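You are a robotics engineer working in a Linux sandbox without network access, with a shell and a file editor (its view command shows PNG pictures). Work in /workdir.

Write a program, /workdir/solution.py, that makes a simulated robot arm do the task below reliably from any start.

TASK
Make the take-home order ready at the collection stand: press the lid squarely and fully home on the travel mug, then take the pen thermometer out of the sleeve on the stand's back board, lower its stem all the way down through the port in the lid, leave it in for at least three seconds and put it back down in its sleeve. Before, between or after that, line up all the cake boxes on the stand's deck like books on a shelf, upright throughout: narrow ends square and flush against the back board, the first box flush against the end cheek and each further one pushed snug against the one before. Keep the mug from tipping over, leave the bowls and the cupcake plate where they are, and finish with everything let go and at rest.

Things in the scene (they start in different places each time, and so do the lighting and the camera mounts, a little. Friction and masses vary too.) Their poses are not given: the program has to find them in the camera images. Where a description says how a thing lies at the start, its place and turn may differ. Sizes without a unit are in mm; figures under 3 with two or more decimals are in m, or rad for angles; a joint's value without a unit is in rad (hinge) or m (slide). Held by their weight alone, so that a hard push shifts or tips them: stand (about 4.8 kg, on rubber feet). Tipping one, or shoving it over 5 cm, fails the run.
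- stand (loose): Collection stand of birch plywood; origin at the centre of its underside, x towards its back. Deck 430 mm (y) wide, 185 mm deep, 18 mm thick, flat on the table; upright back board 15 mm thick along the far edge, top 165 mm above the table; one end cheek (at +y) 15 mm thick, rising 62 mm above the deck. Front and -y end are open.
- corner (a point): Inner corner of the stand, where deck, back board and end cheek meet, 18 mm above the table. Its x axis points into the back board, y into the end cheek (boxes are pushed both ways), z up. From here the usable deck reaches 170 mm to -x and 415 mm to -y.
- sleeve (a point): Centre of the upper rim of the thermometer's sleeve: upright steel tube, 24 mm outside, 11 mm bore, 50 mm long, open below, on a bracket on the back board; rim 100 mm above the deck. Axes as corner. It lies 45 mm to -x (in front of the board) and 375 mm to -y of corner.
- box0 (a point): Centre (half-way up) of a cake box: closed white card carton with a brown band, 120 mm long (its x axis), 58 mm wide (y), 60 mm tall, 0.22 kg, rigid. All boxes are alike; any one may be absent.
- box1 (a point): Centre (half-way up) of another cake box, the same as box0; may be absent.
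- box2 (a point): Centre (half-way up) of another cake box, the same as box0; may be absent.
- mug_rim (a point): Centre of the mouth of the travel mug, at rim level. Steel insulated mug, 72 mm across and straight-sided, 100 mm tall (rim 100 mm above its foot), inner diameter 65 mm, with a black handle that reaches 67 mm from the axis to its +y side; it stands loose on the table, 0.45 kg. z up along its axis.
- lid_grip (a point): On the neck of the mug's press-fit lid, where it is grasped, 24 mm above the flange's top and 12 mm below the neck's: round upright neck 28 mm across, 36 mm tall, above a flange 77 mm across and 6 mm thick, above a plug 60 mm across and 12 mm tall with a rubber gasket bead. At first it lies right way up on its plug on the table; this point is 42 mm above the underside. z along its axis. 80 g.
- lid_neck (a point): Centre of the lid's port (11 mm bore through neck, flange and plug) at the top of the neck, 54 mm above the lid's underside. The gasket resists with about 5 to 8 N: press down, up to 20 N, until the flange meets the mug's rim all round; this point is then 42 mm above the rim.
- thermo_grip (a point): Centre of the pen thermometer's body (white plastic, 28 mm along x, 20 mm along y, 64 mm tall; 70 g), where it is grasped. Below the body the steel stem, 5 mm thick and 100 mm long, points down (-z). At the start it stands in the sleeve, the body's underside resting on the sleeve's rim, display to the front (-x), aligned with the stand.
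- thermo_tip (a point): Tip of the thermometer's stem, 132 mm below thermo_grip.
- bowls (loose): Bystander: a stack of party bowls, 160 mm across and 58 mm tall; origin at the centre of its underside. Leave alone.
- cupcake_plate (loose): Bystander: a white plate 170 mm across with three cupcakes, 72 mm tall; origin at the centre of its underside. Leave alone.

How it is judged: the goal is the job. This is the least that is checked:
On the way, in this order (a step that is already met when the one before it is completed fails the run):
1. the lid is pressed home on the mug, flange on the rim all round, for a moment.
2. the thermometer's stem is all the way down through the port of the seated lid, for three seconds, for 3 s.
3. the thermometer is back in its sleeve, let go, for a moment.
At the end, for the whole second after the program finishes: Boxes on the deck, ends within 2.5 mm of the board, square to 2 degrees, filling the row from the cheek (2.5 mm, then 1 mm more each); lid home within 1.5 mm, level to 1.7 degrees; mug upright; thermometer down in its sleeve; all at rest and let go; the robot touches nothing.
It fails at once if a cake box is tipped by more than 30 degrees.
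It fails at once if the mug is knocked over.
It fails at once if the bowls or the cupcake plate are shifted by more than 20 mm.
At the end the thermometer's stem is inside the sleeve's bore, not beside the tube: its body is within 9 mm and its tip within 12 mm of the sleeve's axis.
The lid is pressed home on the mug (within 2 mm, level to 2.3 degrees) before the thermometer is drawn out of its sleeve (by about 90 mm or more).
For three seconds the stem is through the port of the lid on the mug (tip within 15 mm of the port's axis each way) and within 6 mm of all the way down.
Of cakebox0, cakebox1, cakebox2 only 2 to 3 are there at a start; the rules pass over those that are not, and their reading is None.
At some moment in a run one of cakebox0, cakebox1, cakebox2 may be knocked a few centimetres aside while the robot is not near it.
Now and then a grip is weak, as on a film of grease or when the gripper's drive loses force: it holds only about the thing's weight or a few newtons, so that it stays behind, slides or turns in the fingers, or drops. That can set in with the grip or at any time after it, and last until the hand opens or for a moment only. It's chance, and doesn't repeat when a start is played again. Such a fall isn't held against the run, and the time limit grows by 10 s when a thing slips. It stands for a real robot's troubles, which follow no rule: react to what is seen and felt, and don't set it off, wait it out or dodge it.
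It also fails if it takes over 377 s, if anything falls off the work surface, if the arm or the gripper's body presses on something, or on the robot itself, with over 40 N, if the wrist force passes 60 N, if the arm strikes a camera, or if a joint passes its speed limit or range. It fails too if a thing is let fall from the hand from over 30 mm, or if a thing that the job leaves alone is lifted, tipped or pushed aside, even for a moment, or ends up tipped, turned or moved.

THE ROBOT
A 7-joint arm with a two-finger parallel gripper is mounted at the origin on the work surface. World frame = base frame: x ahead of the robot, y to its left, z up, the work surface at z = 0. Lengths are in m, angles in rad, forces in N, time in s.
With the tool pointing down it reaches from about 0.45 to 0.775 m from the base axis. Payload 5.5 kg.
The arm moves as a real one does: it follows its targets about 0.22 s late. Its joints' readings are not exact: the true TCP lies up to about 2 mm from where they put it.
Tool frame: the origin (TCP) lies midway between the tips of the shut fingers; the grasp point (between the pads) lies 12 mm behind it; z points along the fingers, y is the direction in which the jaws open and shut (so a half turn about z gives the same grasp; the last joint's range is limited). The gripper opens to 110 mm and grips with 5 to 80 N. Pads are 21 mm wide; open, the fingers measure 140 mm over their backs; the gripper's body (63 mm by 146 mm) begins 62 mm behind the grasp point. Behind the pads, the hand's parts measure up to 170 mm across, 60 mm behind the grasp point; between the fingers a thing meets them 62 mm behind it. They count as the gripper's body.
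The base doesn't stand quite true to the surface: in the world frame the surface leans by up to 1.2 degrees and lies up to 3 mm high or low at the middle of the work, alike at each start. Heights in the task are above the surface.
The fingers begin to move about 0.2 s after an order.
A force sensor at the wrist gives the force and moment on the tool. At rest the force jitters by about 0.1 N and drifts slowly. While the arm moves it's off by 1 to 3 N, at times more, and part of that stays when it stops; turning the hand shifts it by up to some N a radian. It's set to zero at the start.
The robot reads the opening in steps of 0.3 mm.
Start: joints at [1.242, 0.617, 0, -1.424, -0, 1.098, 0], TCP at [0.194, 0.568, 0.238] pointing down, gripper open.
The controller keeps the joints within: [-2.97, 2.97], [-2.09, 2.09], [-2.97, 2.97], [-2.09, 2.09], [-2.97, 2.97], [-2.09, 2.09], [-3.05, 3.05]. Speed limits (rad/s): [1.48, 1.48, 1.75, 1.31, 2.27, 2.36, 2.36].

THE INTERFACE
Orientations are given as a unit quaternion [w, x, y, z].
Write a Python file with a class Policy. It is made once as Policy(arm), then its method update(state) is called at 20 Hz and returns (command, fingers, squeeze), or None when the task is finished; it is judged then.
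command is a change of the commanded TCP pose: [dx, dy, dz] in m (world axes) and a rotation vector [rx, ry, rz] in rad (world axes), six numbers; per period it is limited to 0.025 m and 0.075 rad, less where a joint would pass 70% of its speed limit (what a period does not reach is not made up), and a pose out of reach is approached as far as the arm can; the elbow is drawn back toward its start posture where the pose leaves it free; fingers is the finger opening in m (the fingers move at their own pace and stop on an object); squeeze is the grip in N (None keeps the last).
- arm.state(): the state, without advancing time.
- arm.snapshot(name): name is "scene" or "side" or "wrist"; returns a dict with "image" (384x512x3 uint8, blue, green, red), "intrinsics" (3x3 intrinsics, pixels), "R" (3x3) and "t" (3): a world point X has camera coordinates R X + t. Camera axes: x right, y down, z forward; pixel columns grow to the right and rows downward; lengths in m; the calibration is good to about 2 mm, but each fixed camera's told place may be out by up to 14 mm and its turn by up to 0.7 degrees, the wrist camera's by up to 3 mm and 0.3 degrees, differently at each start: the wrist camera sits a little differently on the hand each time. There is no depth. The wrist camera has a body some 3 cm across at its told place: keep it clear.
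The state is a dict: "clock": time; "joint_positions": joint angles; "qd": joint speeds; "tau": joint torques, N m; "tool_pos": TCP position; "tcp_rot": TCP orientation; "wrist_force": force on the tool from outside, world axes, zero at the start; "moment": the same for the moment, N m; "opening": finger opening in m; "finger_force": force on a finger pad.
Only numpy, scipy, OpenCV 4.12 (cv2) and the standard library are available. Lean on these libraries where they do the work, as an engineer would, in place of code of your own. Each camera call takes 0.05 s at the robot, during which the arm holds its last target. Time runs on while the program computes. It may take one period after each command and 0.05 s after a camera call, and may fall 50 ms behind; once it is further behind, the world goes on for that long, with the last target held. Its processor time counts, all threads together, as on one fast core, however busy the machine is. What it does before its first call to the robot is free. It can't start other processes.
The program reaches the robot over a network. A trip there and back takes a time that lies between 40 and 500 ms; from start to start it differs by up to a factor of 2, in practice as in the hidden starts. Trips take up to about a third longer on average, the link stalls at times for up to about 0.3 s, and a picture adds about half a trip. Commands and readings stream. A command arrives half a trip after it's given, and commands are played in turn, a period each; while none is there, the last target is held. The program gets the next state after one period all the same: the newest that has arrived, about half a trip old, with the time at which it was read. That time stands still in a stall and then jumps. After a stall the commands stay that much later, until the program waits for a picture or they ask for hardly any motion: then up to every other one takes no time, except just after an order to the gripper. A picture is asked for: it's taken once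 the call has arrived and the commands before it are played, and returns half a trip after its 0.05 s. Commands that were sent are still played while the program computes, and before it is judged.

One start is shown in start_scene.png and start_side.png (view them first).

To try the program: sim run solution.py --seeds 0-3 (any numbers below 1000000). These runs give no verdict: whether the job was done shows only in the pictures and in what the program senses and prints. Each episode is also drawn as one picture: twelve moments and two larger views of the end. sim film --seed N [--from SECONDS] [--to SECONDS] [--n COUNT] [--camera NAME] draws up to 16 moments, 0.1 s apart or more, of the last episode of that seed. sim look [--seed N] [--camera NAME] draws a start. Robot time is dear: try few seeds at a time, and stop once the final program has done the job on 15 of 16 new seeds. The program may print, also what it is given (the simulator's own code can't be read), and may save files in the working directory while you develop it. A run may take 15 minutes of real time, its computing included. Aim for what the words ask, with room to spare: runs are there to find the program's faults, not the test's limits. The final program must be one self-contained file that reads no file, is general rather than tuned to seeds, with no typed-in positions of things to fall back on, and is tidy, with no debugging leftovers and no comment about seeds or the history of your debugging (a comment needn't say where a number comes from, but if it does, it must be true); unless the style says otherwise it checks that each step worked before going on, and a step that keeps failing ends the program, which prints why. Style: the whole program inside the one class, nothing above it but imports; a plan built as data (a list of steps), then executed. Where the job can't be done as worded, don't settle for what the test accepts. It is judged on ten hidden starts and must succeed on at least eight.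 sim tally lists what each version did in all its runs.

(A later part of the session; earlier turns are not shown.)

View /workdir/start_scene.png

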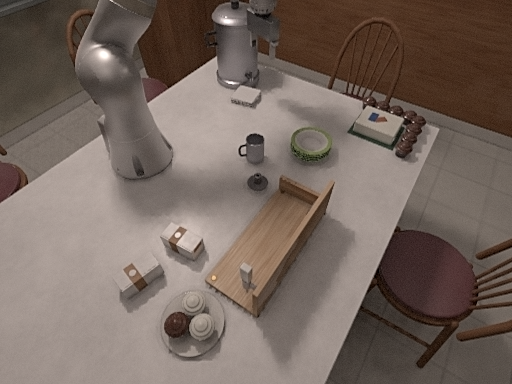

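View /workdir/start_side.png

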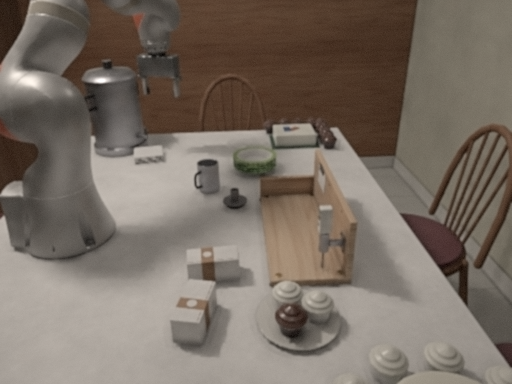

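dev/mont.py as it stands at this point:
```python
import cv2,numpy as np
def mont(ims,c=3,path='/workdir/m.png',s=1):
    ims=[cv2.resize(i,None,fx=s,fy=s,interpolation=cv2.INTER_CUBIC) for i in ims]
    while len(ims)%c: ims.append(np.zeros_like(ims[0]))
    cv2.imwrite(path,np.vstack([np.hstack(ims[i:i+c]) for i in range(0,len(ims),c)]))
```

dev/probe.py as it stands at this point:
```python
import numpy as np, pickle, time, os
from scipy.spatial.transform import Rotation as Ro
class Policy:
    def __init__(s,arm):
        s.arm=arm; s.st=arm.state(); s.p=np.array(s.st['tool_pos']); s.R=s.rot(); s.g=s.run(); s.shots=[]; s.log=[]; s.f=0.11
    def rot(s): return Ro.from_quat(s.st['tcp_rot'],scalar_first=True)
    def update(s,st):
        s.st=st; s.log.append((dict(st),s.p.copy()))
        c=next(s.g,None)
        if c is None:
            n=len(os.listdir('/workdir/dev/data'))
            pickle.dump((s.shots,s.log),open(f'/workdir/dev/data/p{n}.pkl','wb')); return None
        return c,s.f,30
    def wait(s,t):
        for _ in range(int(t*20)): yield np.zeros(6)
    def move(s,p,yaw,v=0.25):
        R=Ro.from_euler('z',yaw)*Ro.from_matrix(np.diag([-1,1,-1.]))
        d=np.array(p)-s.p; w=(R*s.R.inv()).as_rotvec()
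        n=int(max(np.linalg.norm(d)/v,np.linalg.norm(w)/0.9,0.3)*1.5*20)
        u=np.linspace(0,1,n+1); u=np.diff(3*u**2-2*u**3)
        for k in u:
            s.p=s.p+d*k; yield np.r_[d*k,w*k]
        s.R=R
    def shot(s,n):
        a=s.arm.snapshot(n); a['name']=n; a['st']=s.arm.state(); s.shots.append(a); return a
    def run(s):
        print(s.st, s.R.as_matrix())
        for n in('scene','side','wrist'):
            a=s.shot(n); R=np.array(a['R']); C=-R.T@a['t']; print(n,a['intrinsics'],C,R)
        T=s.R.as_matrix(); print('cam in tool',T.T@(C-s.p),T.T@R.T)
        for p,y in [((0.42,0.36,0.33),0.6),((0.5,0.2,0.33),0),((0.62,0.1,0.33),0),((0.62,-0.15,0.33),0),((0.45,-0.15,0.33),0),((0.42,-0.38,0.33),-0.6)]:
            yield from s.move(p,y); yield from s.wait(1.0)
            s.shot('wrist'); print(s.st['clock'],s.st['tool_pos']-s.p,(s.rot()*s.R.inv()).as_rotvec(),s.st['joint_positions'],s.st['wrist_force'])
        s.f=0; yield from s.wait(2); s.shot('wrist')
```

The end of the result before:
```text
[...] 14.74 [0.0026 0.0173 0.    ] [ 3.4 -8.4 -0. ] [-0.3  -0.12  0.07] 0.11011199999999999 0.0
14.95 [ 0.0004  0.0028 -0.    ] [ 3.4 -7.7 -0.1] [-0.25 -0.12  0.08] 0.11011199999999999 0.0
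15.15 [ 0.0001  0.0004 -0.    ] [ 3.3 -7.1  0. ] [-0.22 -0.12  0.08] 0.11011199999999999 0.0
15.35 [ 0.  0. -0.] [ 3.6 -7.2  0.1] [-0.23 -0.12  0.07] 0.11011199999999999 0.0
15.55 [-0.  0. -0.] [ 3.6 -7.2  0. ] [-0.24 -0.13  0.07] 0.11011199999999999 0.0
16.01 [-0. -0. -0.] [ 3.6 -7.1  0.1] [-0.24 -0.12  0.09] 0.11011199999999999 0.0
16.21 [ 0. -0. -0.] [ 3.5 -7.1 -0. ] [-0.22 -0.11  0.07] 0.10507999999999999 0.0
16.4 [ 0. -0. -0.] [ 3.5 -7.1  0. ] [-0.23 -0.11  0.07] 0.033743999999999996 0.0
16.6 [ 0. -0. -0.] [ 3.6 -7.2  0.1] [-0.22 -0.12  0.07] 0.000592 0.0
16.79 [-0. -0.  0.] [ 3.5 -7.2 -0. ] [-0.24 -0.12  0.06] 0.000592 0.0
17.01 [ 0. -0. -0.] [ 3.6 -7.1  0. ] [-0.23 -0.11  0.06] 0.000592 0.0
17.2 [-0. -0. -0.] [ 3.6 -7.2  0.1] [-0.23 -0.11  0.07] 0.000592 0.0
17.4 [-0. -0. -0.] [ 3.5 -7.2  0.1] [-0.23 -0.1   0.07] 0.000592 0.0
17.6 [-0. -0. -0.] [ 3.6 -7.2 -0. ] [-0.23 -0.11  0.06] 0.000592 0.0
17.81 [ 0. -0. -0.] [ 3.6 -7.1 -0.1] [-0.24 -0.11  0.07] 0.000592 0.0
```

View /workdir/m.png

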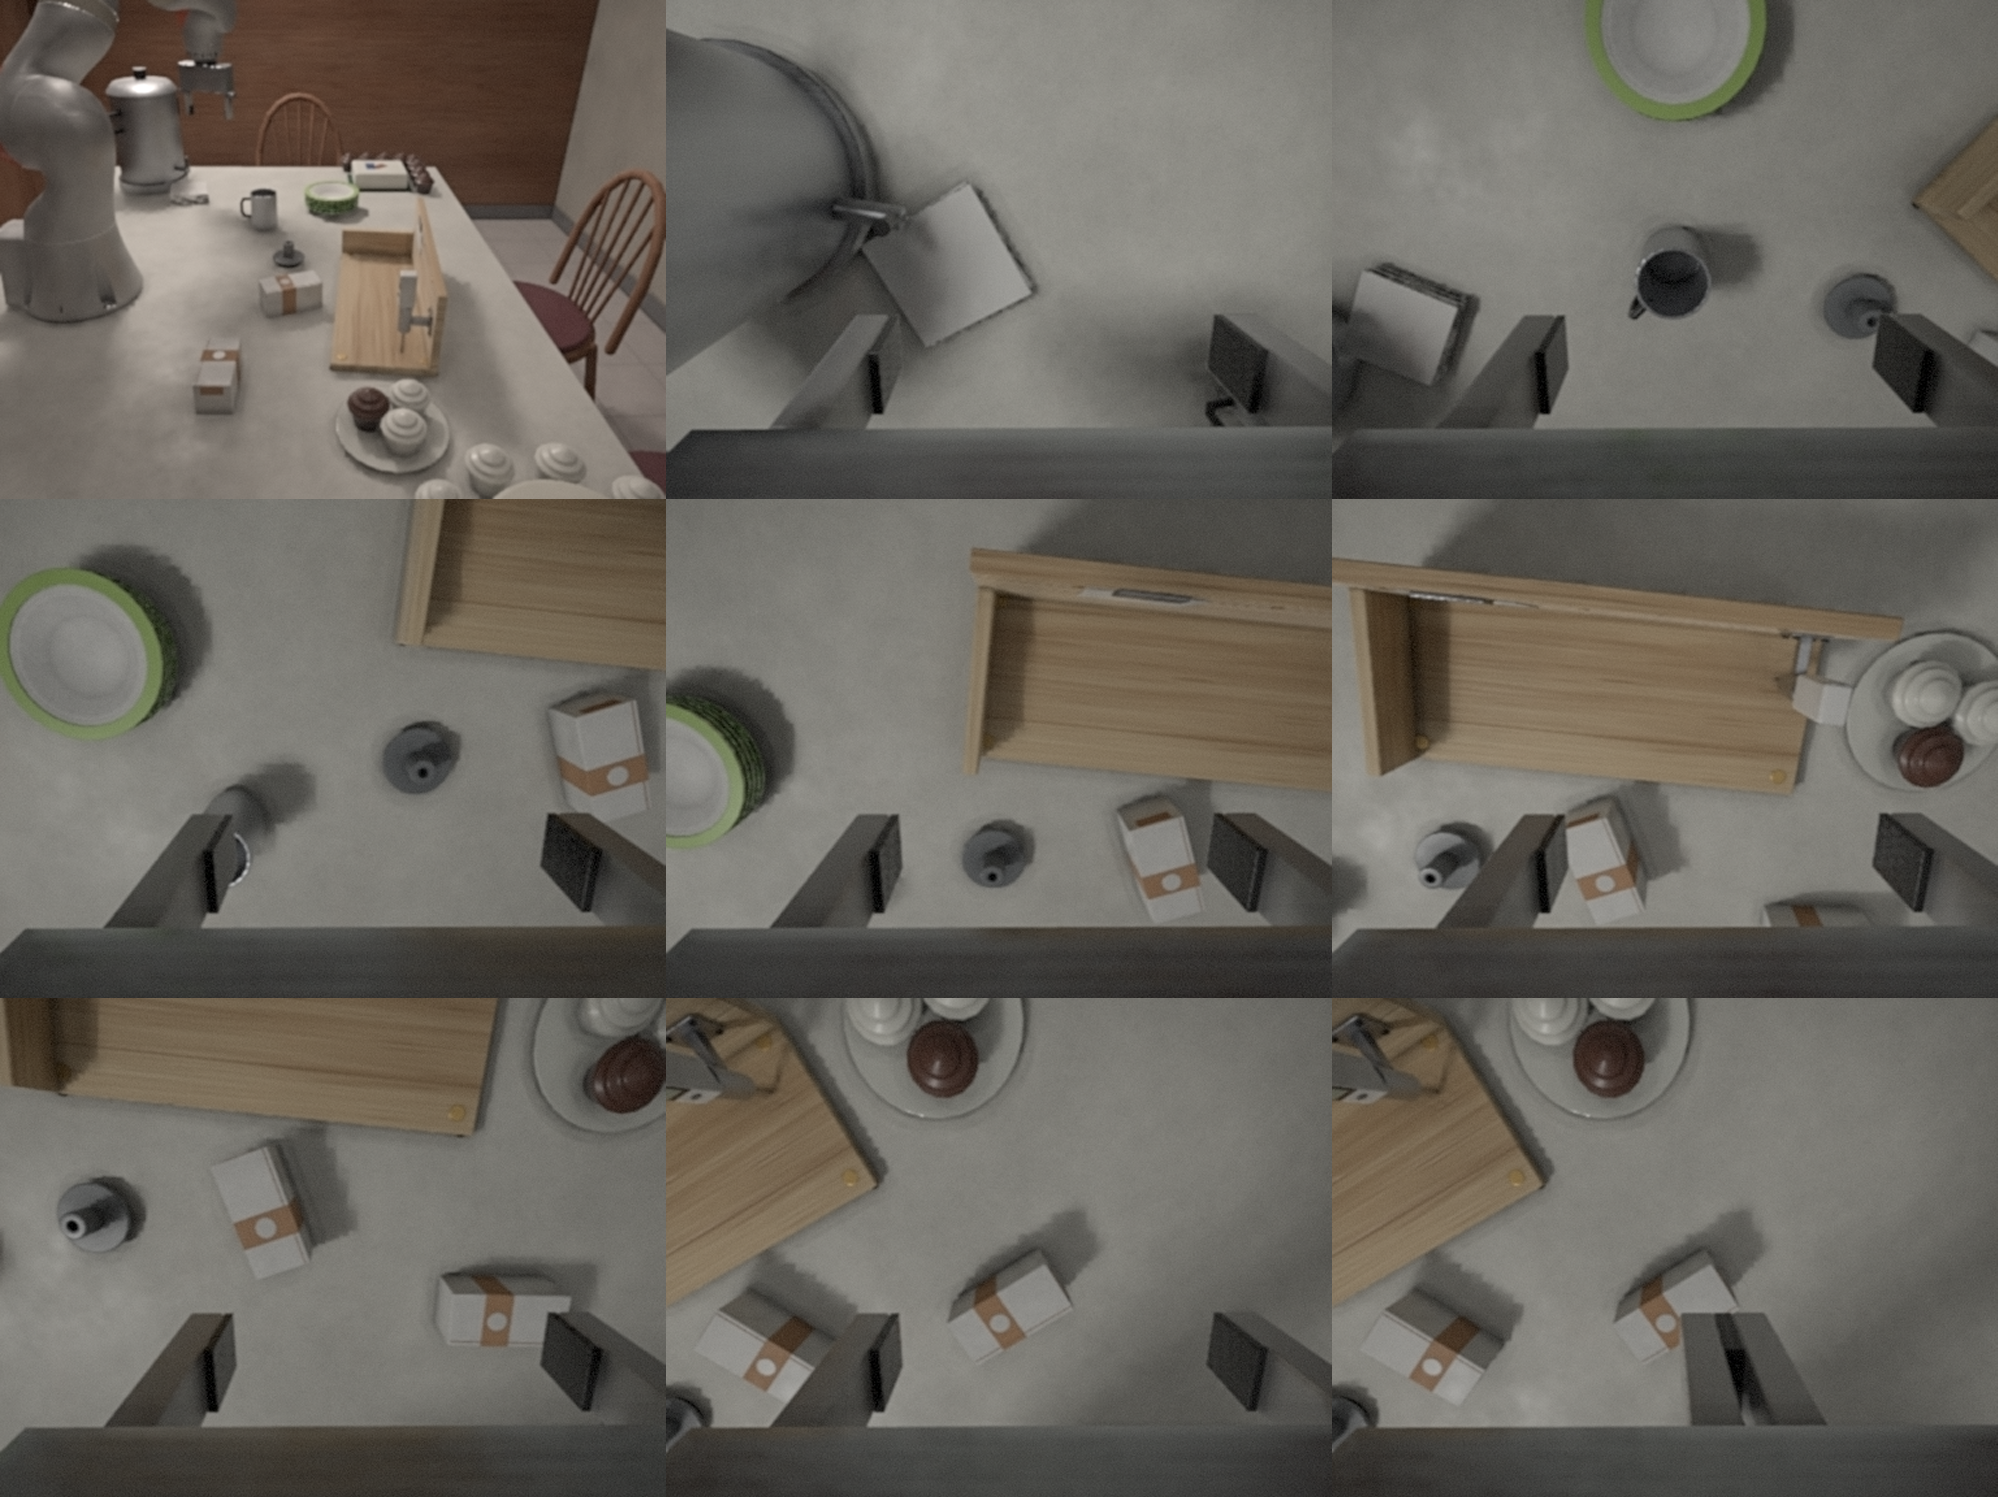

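```bash
cd /workdir; cat > dev/stills.py <<'E'
import numpy as np, pickle, hashlib
class Policy:
    def __init__(s,arm): s.arm=arm
    def update(s,st):
        sh=[dict(s.arm.snapshot(n),name=n,st=st) for n in('scene','side','wrist')]
        h=hashlib.md5(sh[0]['t'].tobytes()).hexdigest()[:5]
        pickle.dump(sh,open(f'/workdir/dev/data/still_{h}.pkl','wb')); print(h,round(s.arm.state()['clock'],2))
E
sim run dev/stills.py --seeds 0-15 | grep -E '^    ' | awk '{print NR-1,$1,$2}' | tee dev/stills.txt
cd dev; while read i h t; do mv data/still_$h.pkl data/s$i.pkl; done < stills.txt
python3 -c "
import pickle,numpy as np
from scipy.spatial.transform import Rotation as Ro
np.set_printoptions(precision=4,suppress=True,linewidth=200)
for i in range(16):
  sh=pickle.load(open(f'data/s{i}.pkl','rb')); a=sh[2]; T=Ro.from_quat(a['st']['tcp_rot'],scalar_first=True).as_matrix()
  print(T.T@(-a['R'].T@a['t']-a['st']['tool_pos']),Ro.from_matrix(T.T@a['R'].T).as_euler('zyx',degrees=True),a['intrinsics'][[0,0,1],[0,2,2]],-sh[0]['R'].T@sh[0]['t'],-sh[1]['R'].T@sh[1]['t'])
sh,_=pickle.load(open('data/p0.pkl','rb'))
def bp(a,u,v,z):
  C=-a['R'].T@a['t']; d=a['R'].T@np.linalg.inv(a['intrinsics'])@[u/1.3,v/1.3,1]; return C+d*(z-C[2])/d[2]
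print('mug',bp(sh[3],1672-1332,283,.1),'lid',bp(sh[4],422,772-499,.054),bp(sh[5],992-666,877-499,.054),bp(sh[7],72,1224-998,.054),'box',bp(sh[7],265,1227-998,.06),bp(sh[7],497,1321-998,.06),'thermo',bp(sh[6],1835-1332,705-499,.182),'board',bp(sh[6],1900-1332,638-499,.165),bp(sh[5],972-666,572-499,.165))
"
```

```text
0 ca5df 0.66
1 72b68 0.68
2 b9511 0.73
3 6a3a4 0.75
4 78f6b 0.57
5 a08c8 0.61
6 68007 0.78
7 05f98 0.54
8 fc75c 0.63
9 982ea 0.87
10 e6019 0.67
11 6b6c8 0.7
12 1efec 0.73
13 b690e 0.57
14 e0c4c 0.88
15 3f94e 0.87
[-0.0674  0.0185 -0.1385] [-90.0251  15.7472   0.0239] [325.9548 255.9408 195.5451] [ 0.8563 -0.468   0.9258] [ 0.477  -1.0067  0.6289]
[-0.0674  0.0184 -0.1385] [-90.0243  15.7454   0.0235] [325.9548 255.9408 195.5451] [ 0.863  -0.4878  0.8801] [ 0.4766 -0.993   0.644 ]
[-0.0674  0.0184 -0.1385] [-90.0237  15.7454   0.0231] [325.9548 255.9408 195.5451] [ 0.8733 -0.4557  0.9036] [ 0.4748 -0.9837  0.667 ]
[-0.0674  0.0184 -0.1385] [-90.025   15.746    0.0241] [325.9548 255.9408 195.5451] [ 0.8751 -0.4693  0.9057] [ 0.4563 -0.9751  0.6326]
[-0.0674  0.0184 -0.1385] [-90.0237  15.7462   0.0235] [325.9548 255.9408 195.5451] [ 0.8717 -0.4466  0.9118] [ 0.4917 -1.0226  0.6594]
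[-0.0674  0.0184 -0.1385] [-90.0236  15.7462   0.0235] [325.9548 255.9408 195.5451] [ 0.8666 -0.4754  0.9086] [ 0.4551 -0.9969  0.6538]
[-0.0674  0.0185 -0.1385] [-90.0246  15.7458   0.0231] [325.9548 255.9408 195.5451] [ 0.8599 -0.4672  0.9172] [ 0.4736 -0.9983  0.6483]
[-0.0674  0.0185 -0.1385] [-90.0248  15.7455   0.0237] [325.9548 255.9408 195.5451] [ 0.8489 -0.4792  0.8818] [ 0.4563 -1.0061  0.654 ]
[-0.0674  0.0184 -0.1385] [-90.0255  15.7459   0.0238] [325.9548 255.9408 195.5451] [ 0.8947 -0.4647  0.8814] [ 0.4889 -1.0088  0.6733]
[-0.0674  0.0184 -0.1385] [-90.0233  15.747    0.0231] [325.9548 255.9408 195.5451] [ 0.8593 -0.4571  0.8946] [ 0.4884 -0.9873  0.6487]
[-0.0674  0.0184 -0.1385] [-90.0242  15.7461   0.0237] [325.9548 255.9408 195.5451] [ 0.8595 -0.4561  0.9076] [ 0.4929 -0.9803  0.6729]
[-0.0674  0.0184 -0.1385] [-90.0245  15.7445   0.0234] [325.9548 255.9408 195.5451] [ 0.8498 -0.4497  0.9044] [ 0.486  -1.0087  0.6803]
[-0.0674  0.0184 -0.1385] [-90.0253  15.7456   0.0239] [325.9548 255.9408 195.5451] [ 0.8614 -0.4558  0.9135] [ 0.4568 -0.9825  0.667 ]
[-0.0674  0.0184 -0.1385] [-90.0242  15.7466   0.0236] [325.9548 255.9408 195.5451] [ 0.8768 -0.4609  0.9109] [ 0.4631 -0.9995  0.6667]
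[-0.0674  0.0185 -0.1385] [-90.0264  15.7457   0.0246] [325.9548 255.9408 195.5451] [ 0.873  -0.4722  0.9005] [ 0.4669 -1.0091  0.6479]
[-0.0674  0.0185 -0.1385] [-90.0252  15.7461   0.0235] [325.9548 255.9408 195.5451] [ 0.856  -0.4919  0.889 ] [ 0.4708 -0.9902  0.6605]
mug [0.3606 0.3334 0.1   ] lid [0.4304 0.1264 0.054 ] [0.428  0.1257 0.054 ] [0.4297 0.1284 0.054 ] box [ 0.428 -0.065  0.06 ] [ 0.3272 -0.3042  0.06  ] thermo [ 0.6407 -0.2476  0.182 ] board [ 0.6846 -0.2943  0.165 ] [0.7268 0.1361 0.165 ]
```

```bash
cd /workdir/dev; python3 -c "
import pickle,numpy as np,cv2
from mont import *
ims=[];w=[]
for i in range(16):
  sh=pickle.load(open(f'data/s{i}.pkl','rb')); a=sh[0]
  A=np.array([[0,-.002,.9],[-.002,0,.55],[0,0,.05],[0,0,1]])
  H=a['intrinsics']@np.c_[a['R'],a['t']]@A
  ims.append(cv2.warpPerspective(a['image'],H,(600,400),flags=cv2.INTER_LINEAR|cv2.WARP_INVERSE_MAP))
  w.append(sh[2]['image'][220:,40:])
mont(ims,4,s=.85); mont(w[:8],2,'/workdir/m2.png',s=2)
"
```

View /workdir/m.png

View /workdir/m2.png

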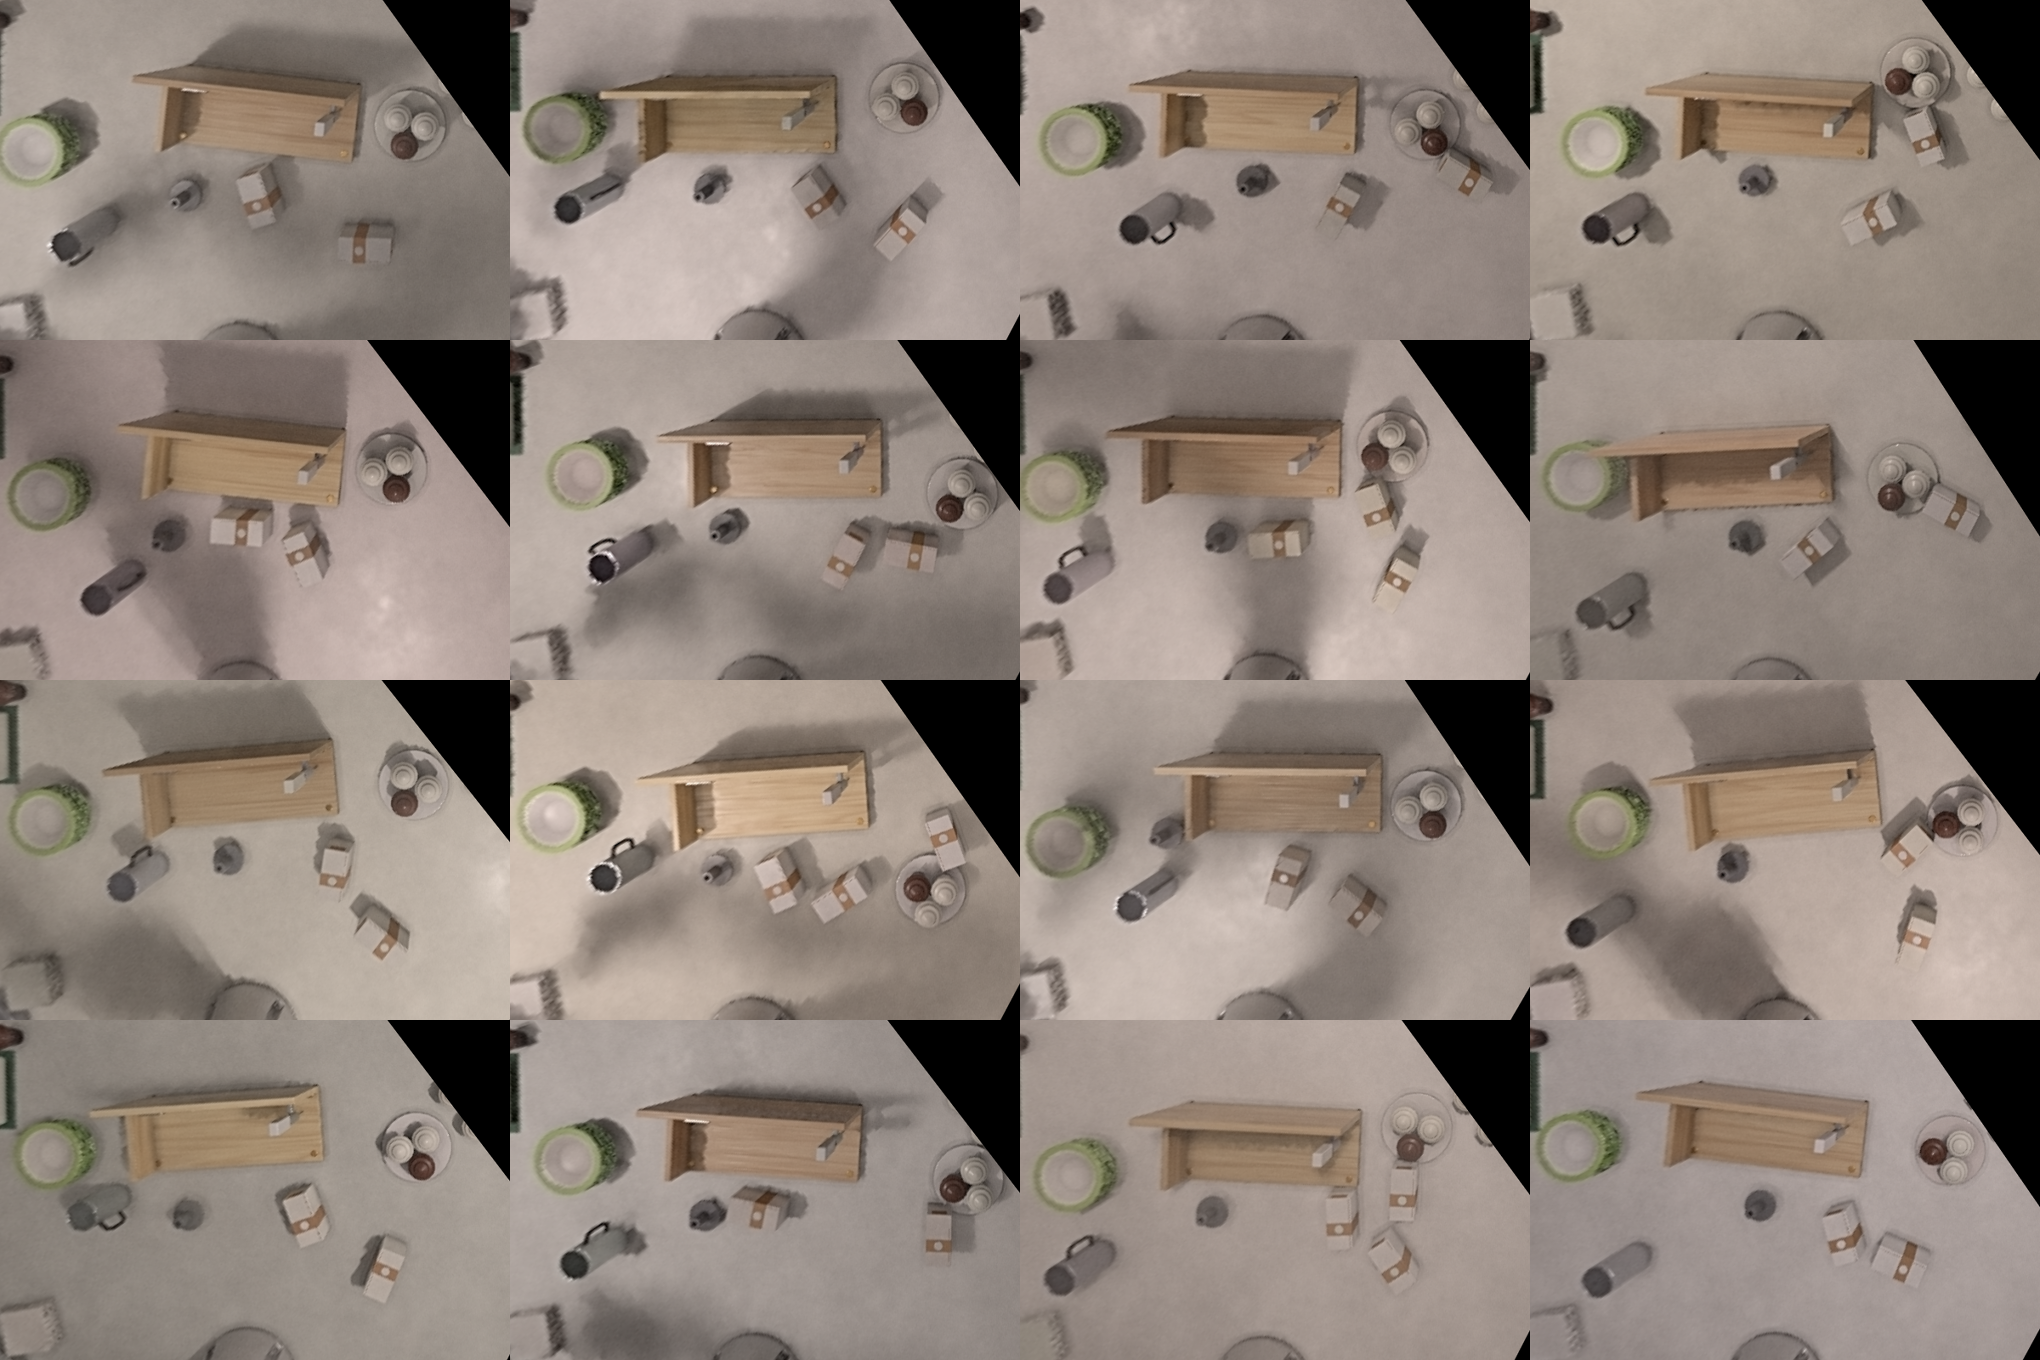

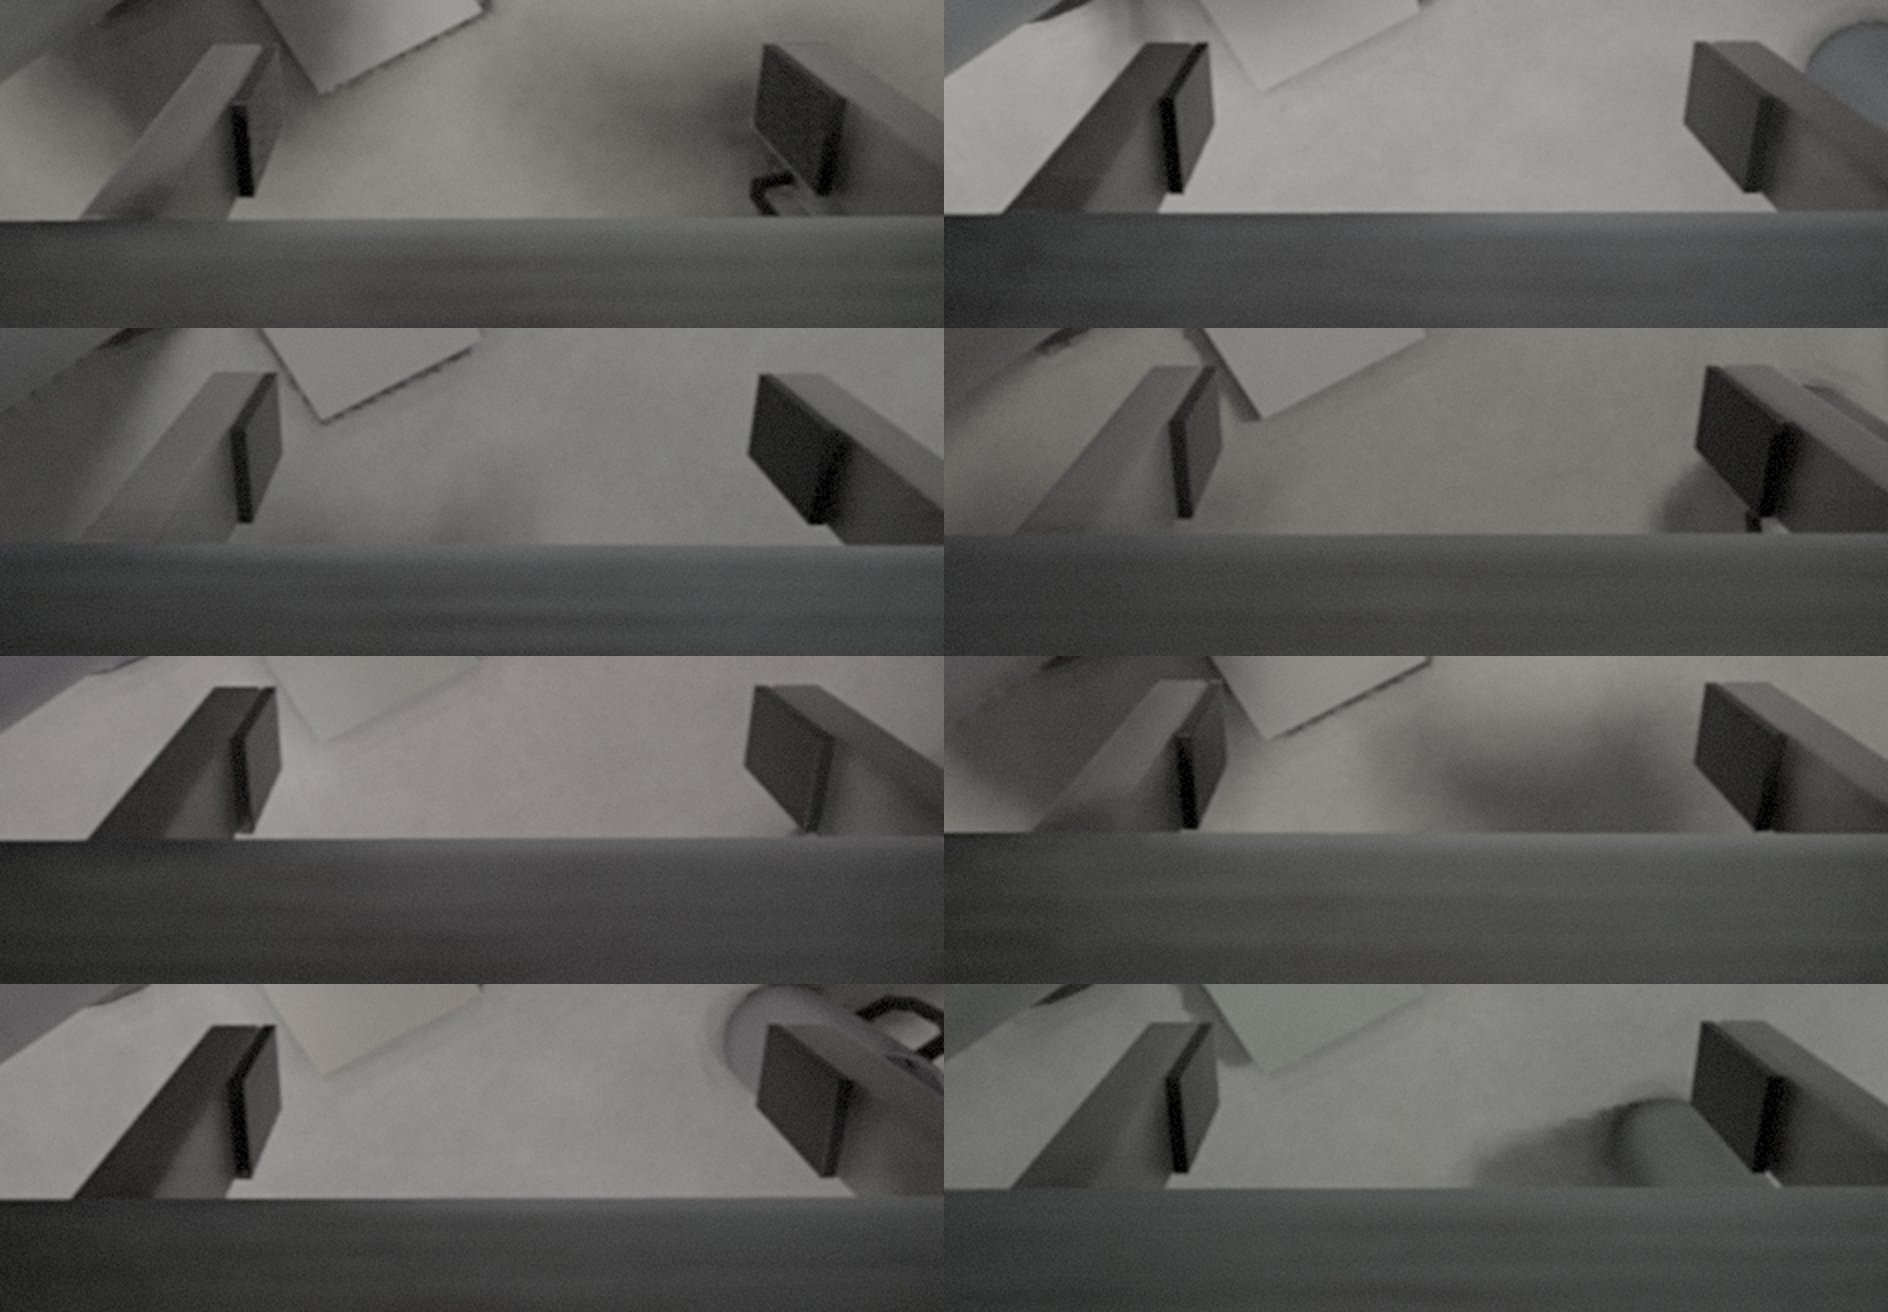

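```bash
cd /workdir; python3 - <<'E'
s=open('dev/probe.py').read()
s=s[:s.index('    def run(s)')]
s=s.replace("def move(s,p,yaw,v=0.25):","def move(s,p,yaw,v=0.25,pitch=0):").replace("Ro.from_euler('z',yaw)*","Ro.from_euler('z',yaw)*Ro.from_euler('y',-pitch)*").replace("return c,s.f,30","return c,s.f,s.sq").replace("s.f=0.11","s.f=0.11; s.sq=30").replace("f'/workdir/dev/data/p{n}.pkl'","'/workdir/dev/data/p1.pkl'")
s+='''    def view(s,p,y,pitch=0):
        yield from s.move(p,y,pitch=pitch); yield from s.wait(.6); s.shot('wrist')
    def touch(s,d,v,lim,n):
        yield from s.wait(1); f0=s.st['wrist_force'].copy(); d=np.array(d,float)
        for i in range(n):
            f=s.st['wrist_force']-f0
            if np.linalg.norm(f)>.6: print(round(s.st['clock'],2),np.round(f,2),np.round((s.p-s.st['tool_pos'])*1e3,2),np.round(s.st['tool_pos']*1e3,2))
            if -f@d>lim: break
            s.p=s.p+d*v/20; yield np.r_[d*v/20,0,0,0]
        for i in range(5):
            yield from s.wait(.25); print('hold',np.round(s.st['wrist_force']-f0,2),np.round((s.p-s.st['tool_pos'])*1e3,2),np.round(s.st['tool_pos']*1e3,2))
    def run(s):
        yield from s.view((.36,.33,.25),.6)
        yield from s.view((.36,.33,.16),.6)
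        yield from s.view((.33,.31,.16),0.6,0.1)
        yield from s.view((.34,.33,.16),0)
        yield from s.view((.41,.127,.16),0)
        yield from s.view((.42,.127,.08),0)
        yield from s.view((.43,.127,.1),1.3)
        yield from s.view((.41,-.065,.15),0.3)
        yield from s.view((.55,-.075,.3),0,.25)
        yield from s.view((.6,-.245,.24),-.1,.25)
        yield from s.view((.635,-.245,.21),-.1)
        yield from s.view((.62,-.2,.27),-1.3)
        yield from s.view((.63,.05,.27),1.3)
        yield from s.view((.63,.08,.17),-.1,.26)
        s.f=0
        yield from s.move((.62,.08,.03),-.1,pitch=.26)
        yield from s.touch((0,0,-1),.003,6,150)
        yield from s.move((.62,.105,.035),-.1,pitch=.26)
        yield from s.touch((0.1,1,0),.003,6,150)
        yield from s.move(s.p-[.001,.012,0],-.1,pitch=.26)
        yield from s.wait(1); f0=s.st['wrist_force'].copy(); s.sq=6
        for i in range(70):
            s.f=min(.045,i*.0015)
            if i==50: s.sq=10
            yield np.zeros(6)
            if i%2: print(i,round(s.f,4),round(s.st['opening'],4),s.st['finger_force'],np.round(s.st['wrist_force']-f0,1))
        s.f=0; yield from s.wait(1)
'''
open('dev/probe2.py','w').write(s)
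E
sim run dev/probe2.py --seeds 0; cd dev; python3 -c "
import pickle;from mont import *
sh,log=pickle.load(open('data/p1.pkl','rb'))
mont([s['image'] for s in sh],4,s=1)"
```

View /workdir/m.png

```text
seed 0: ran (55.75 s)
  peaks (forces smoothed over 0.04 s; joint_speed as a share of its limit): {'wrist_N': 37.83, 'joint_speed': 0.62}
  printed:
    39.01 [-0.57 -0.11  2.29] [ 3.97  0.07 -4.67] [616.03  79.93  22.37]
    39.05 [-1.38 -0.06  4.45] [ 3.96  0.07 -4.72] [616.04  79.93  22.27]
    39.11 [-3.   -0.04  8.  ] [ 3.93  0.06 -4.77] [616.07  79.94  22.17]
    hold [-11.4   -0.53  27.25] [ 3.83  0.06 -4.38] [616.17  79.94  21.78]
    hold [-14.42  -0.9   34.05] [ 3.79  0.06 -4.25] [616.21  79.94  21.65]
    hold [-14.88  -0.88  34.47] [ 3.8   0.05 -4.24] [616.2   79.95  21.64]
    hold [-14.86  -0.9   34.53] [ 3.8   0.05 -4.23] [616.2   79.95  21.63]
    hold [-14.81  -0.86  34.64] [ 3.8   0.05 -4.23] [616.2   79.95  21.63]
    46.92 [-0.18 -2.1   0.62] [ 4.15  1.47 -3.54] [617.38 118.83  38.54]
    46.96 [-0.46 -3.29  1.04] [ 4.16  1.6  -3.54] [617.39 118.85  38.54]
    47.02 [-0.8  -4.79  1.56] [ 4.17  1.69 -3.54] [617.39 118.91  38.54]
    47.06 [-1.01 -5.84  1.96] [ 4.18  1.82 -3.54] [617.39 118.93  38.54]
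    47.12 [-1.28 -7.52  2.64] [ 4.19  1.93 -3.53] [617.4  118.97  38.53]
    hold [ -2.89 -14.31   5.64] [ 4.17  1.77 -3.51] [617.42 119.13  38.51]
    hold [ -3.9  -18.01   7.32] [ 4.16  1.69 -3.51] [617.43 119.21  38.51]
    hold [ -3.93 -18.76   7.57] [ 4.16  1.73 -3.5 ] [617.43 119.17  38.5 ]
    hold [ -3.85 -19.17   7.56] [ 4.16  1.76 -3.51] [617.43 119.14  38.51]
    hold [ -3.75 -19.26   7.56] [ 4.16  1.76 -3.5 ] [617.43 119.14  38.5 ]
    1 0.0015 0.0006 0.0 [-0.1  0.   0. ]
    3 0.0045 0.0006 0.0 [-0.1  0.1 -0.1]
    5 0.0075 0.0006 0.0 [-0.   0.1  0.2]
    7 0.0105 0.0006 0.0 [-0.1  0.1  0.1]
    9 0.0135 0.0024 0.0 [-0.1  0.  -0. ]
    11 0.0165 0.0053 0.0 [-0.  -0.   0.1]
    13 0.0195 0.0086 0.0 [-0.1  0.1  0. ]
    15 0.0225 0.0112 0.0 [-0.1  0.1  0. ]
    17 0.0255 0.0139 0.0 [-0.   0.1 -0. ]
    19 0.0285 0.0151 0.0 [-0.2  0.   0.1]
    21 0.0315 0.0204 2.856758324414841 [ 0.2 -2.   0.5]
    23 0.0345 0.0228 6.055717908020597 [ -2.6 -12.1   4.9]
    25 0.0375 0.0231 6.039967420510948 [ -2.9 -11.8   4.9]
    27 0.0405 0.0231 6.039590346626937 [ -2.8 -11.8   4.9]
    29 0.0435 0.0231 6.039411406964064 [ -2.8 -11.8   4.8]
    31 0.045 0.0231 6.039285652223043 [ -2.9 -11.8   4.9]
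    33 0.045 0.0231 6.039653280749917 [ -2.8 -11.8   4.8]
    35 0.045 0.0231 6.0394269235257525 [ -2.8 -11.8   4.9]
    37 0.045 0.0231 6.040271446981933 [ -2.8 -11.8   4.7]
    39 0.045 0.0231 6.039301215932937 [ -2.8 -11.8   4.8]
    41 0.045 0.0231 6.03961685745162 [ -2.9 -11.8   4.8]
    43 0.045 0.0231 6.039853456750279 [ -2.7 -11.8   4.8]
    45 0.045 0.0231 6.039314171212027 [ -2.9 -11.9   4.7]
    47 0.045 0.0231 6.040159043041058 [ -2.9 -11.8   4.8]
    49 0.045 0.0231 6.039451363321859 [ -2.9 -11.9   4.7]
    51 0.045 0.0231 6.039493161079008 [ -2.8 -11.8   4.9]
    53 0.045 0.024 10.07525483815698 [ -4.3 -20.1   7.9]
    55 0.045 0.0249 10.066977935784962 [ -5.  -19.6   8.5]
    57 0.045 0.0249 10.06565358809894 [ -4.9 -19.6   8.4]
    59 0.045 0.0249 10.064722280949354 [ -4.9 -19.6   8.4]
    61 0.045 0.0249 10.065254945657216 [ -4.9 -19.6   8.4]
    63 0.045 0.0249 10.065605562413111 [ -5.  -19.6   8.4]
    65 0.045 0.0249 10.064633007568773 [ -4.9 -19.6   8.4]
    67 0.045 0.0249 10.065548117563594 [ -4.8 -19.7   8.4]
    69 0.045 0.0249 10.065453849092592 [ -4.9 -19.6   8.4]
seed 0 drawn, picture: /workdir/pics/film_18_0.png
1 run
```

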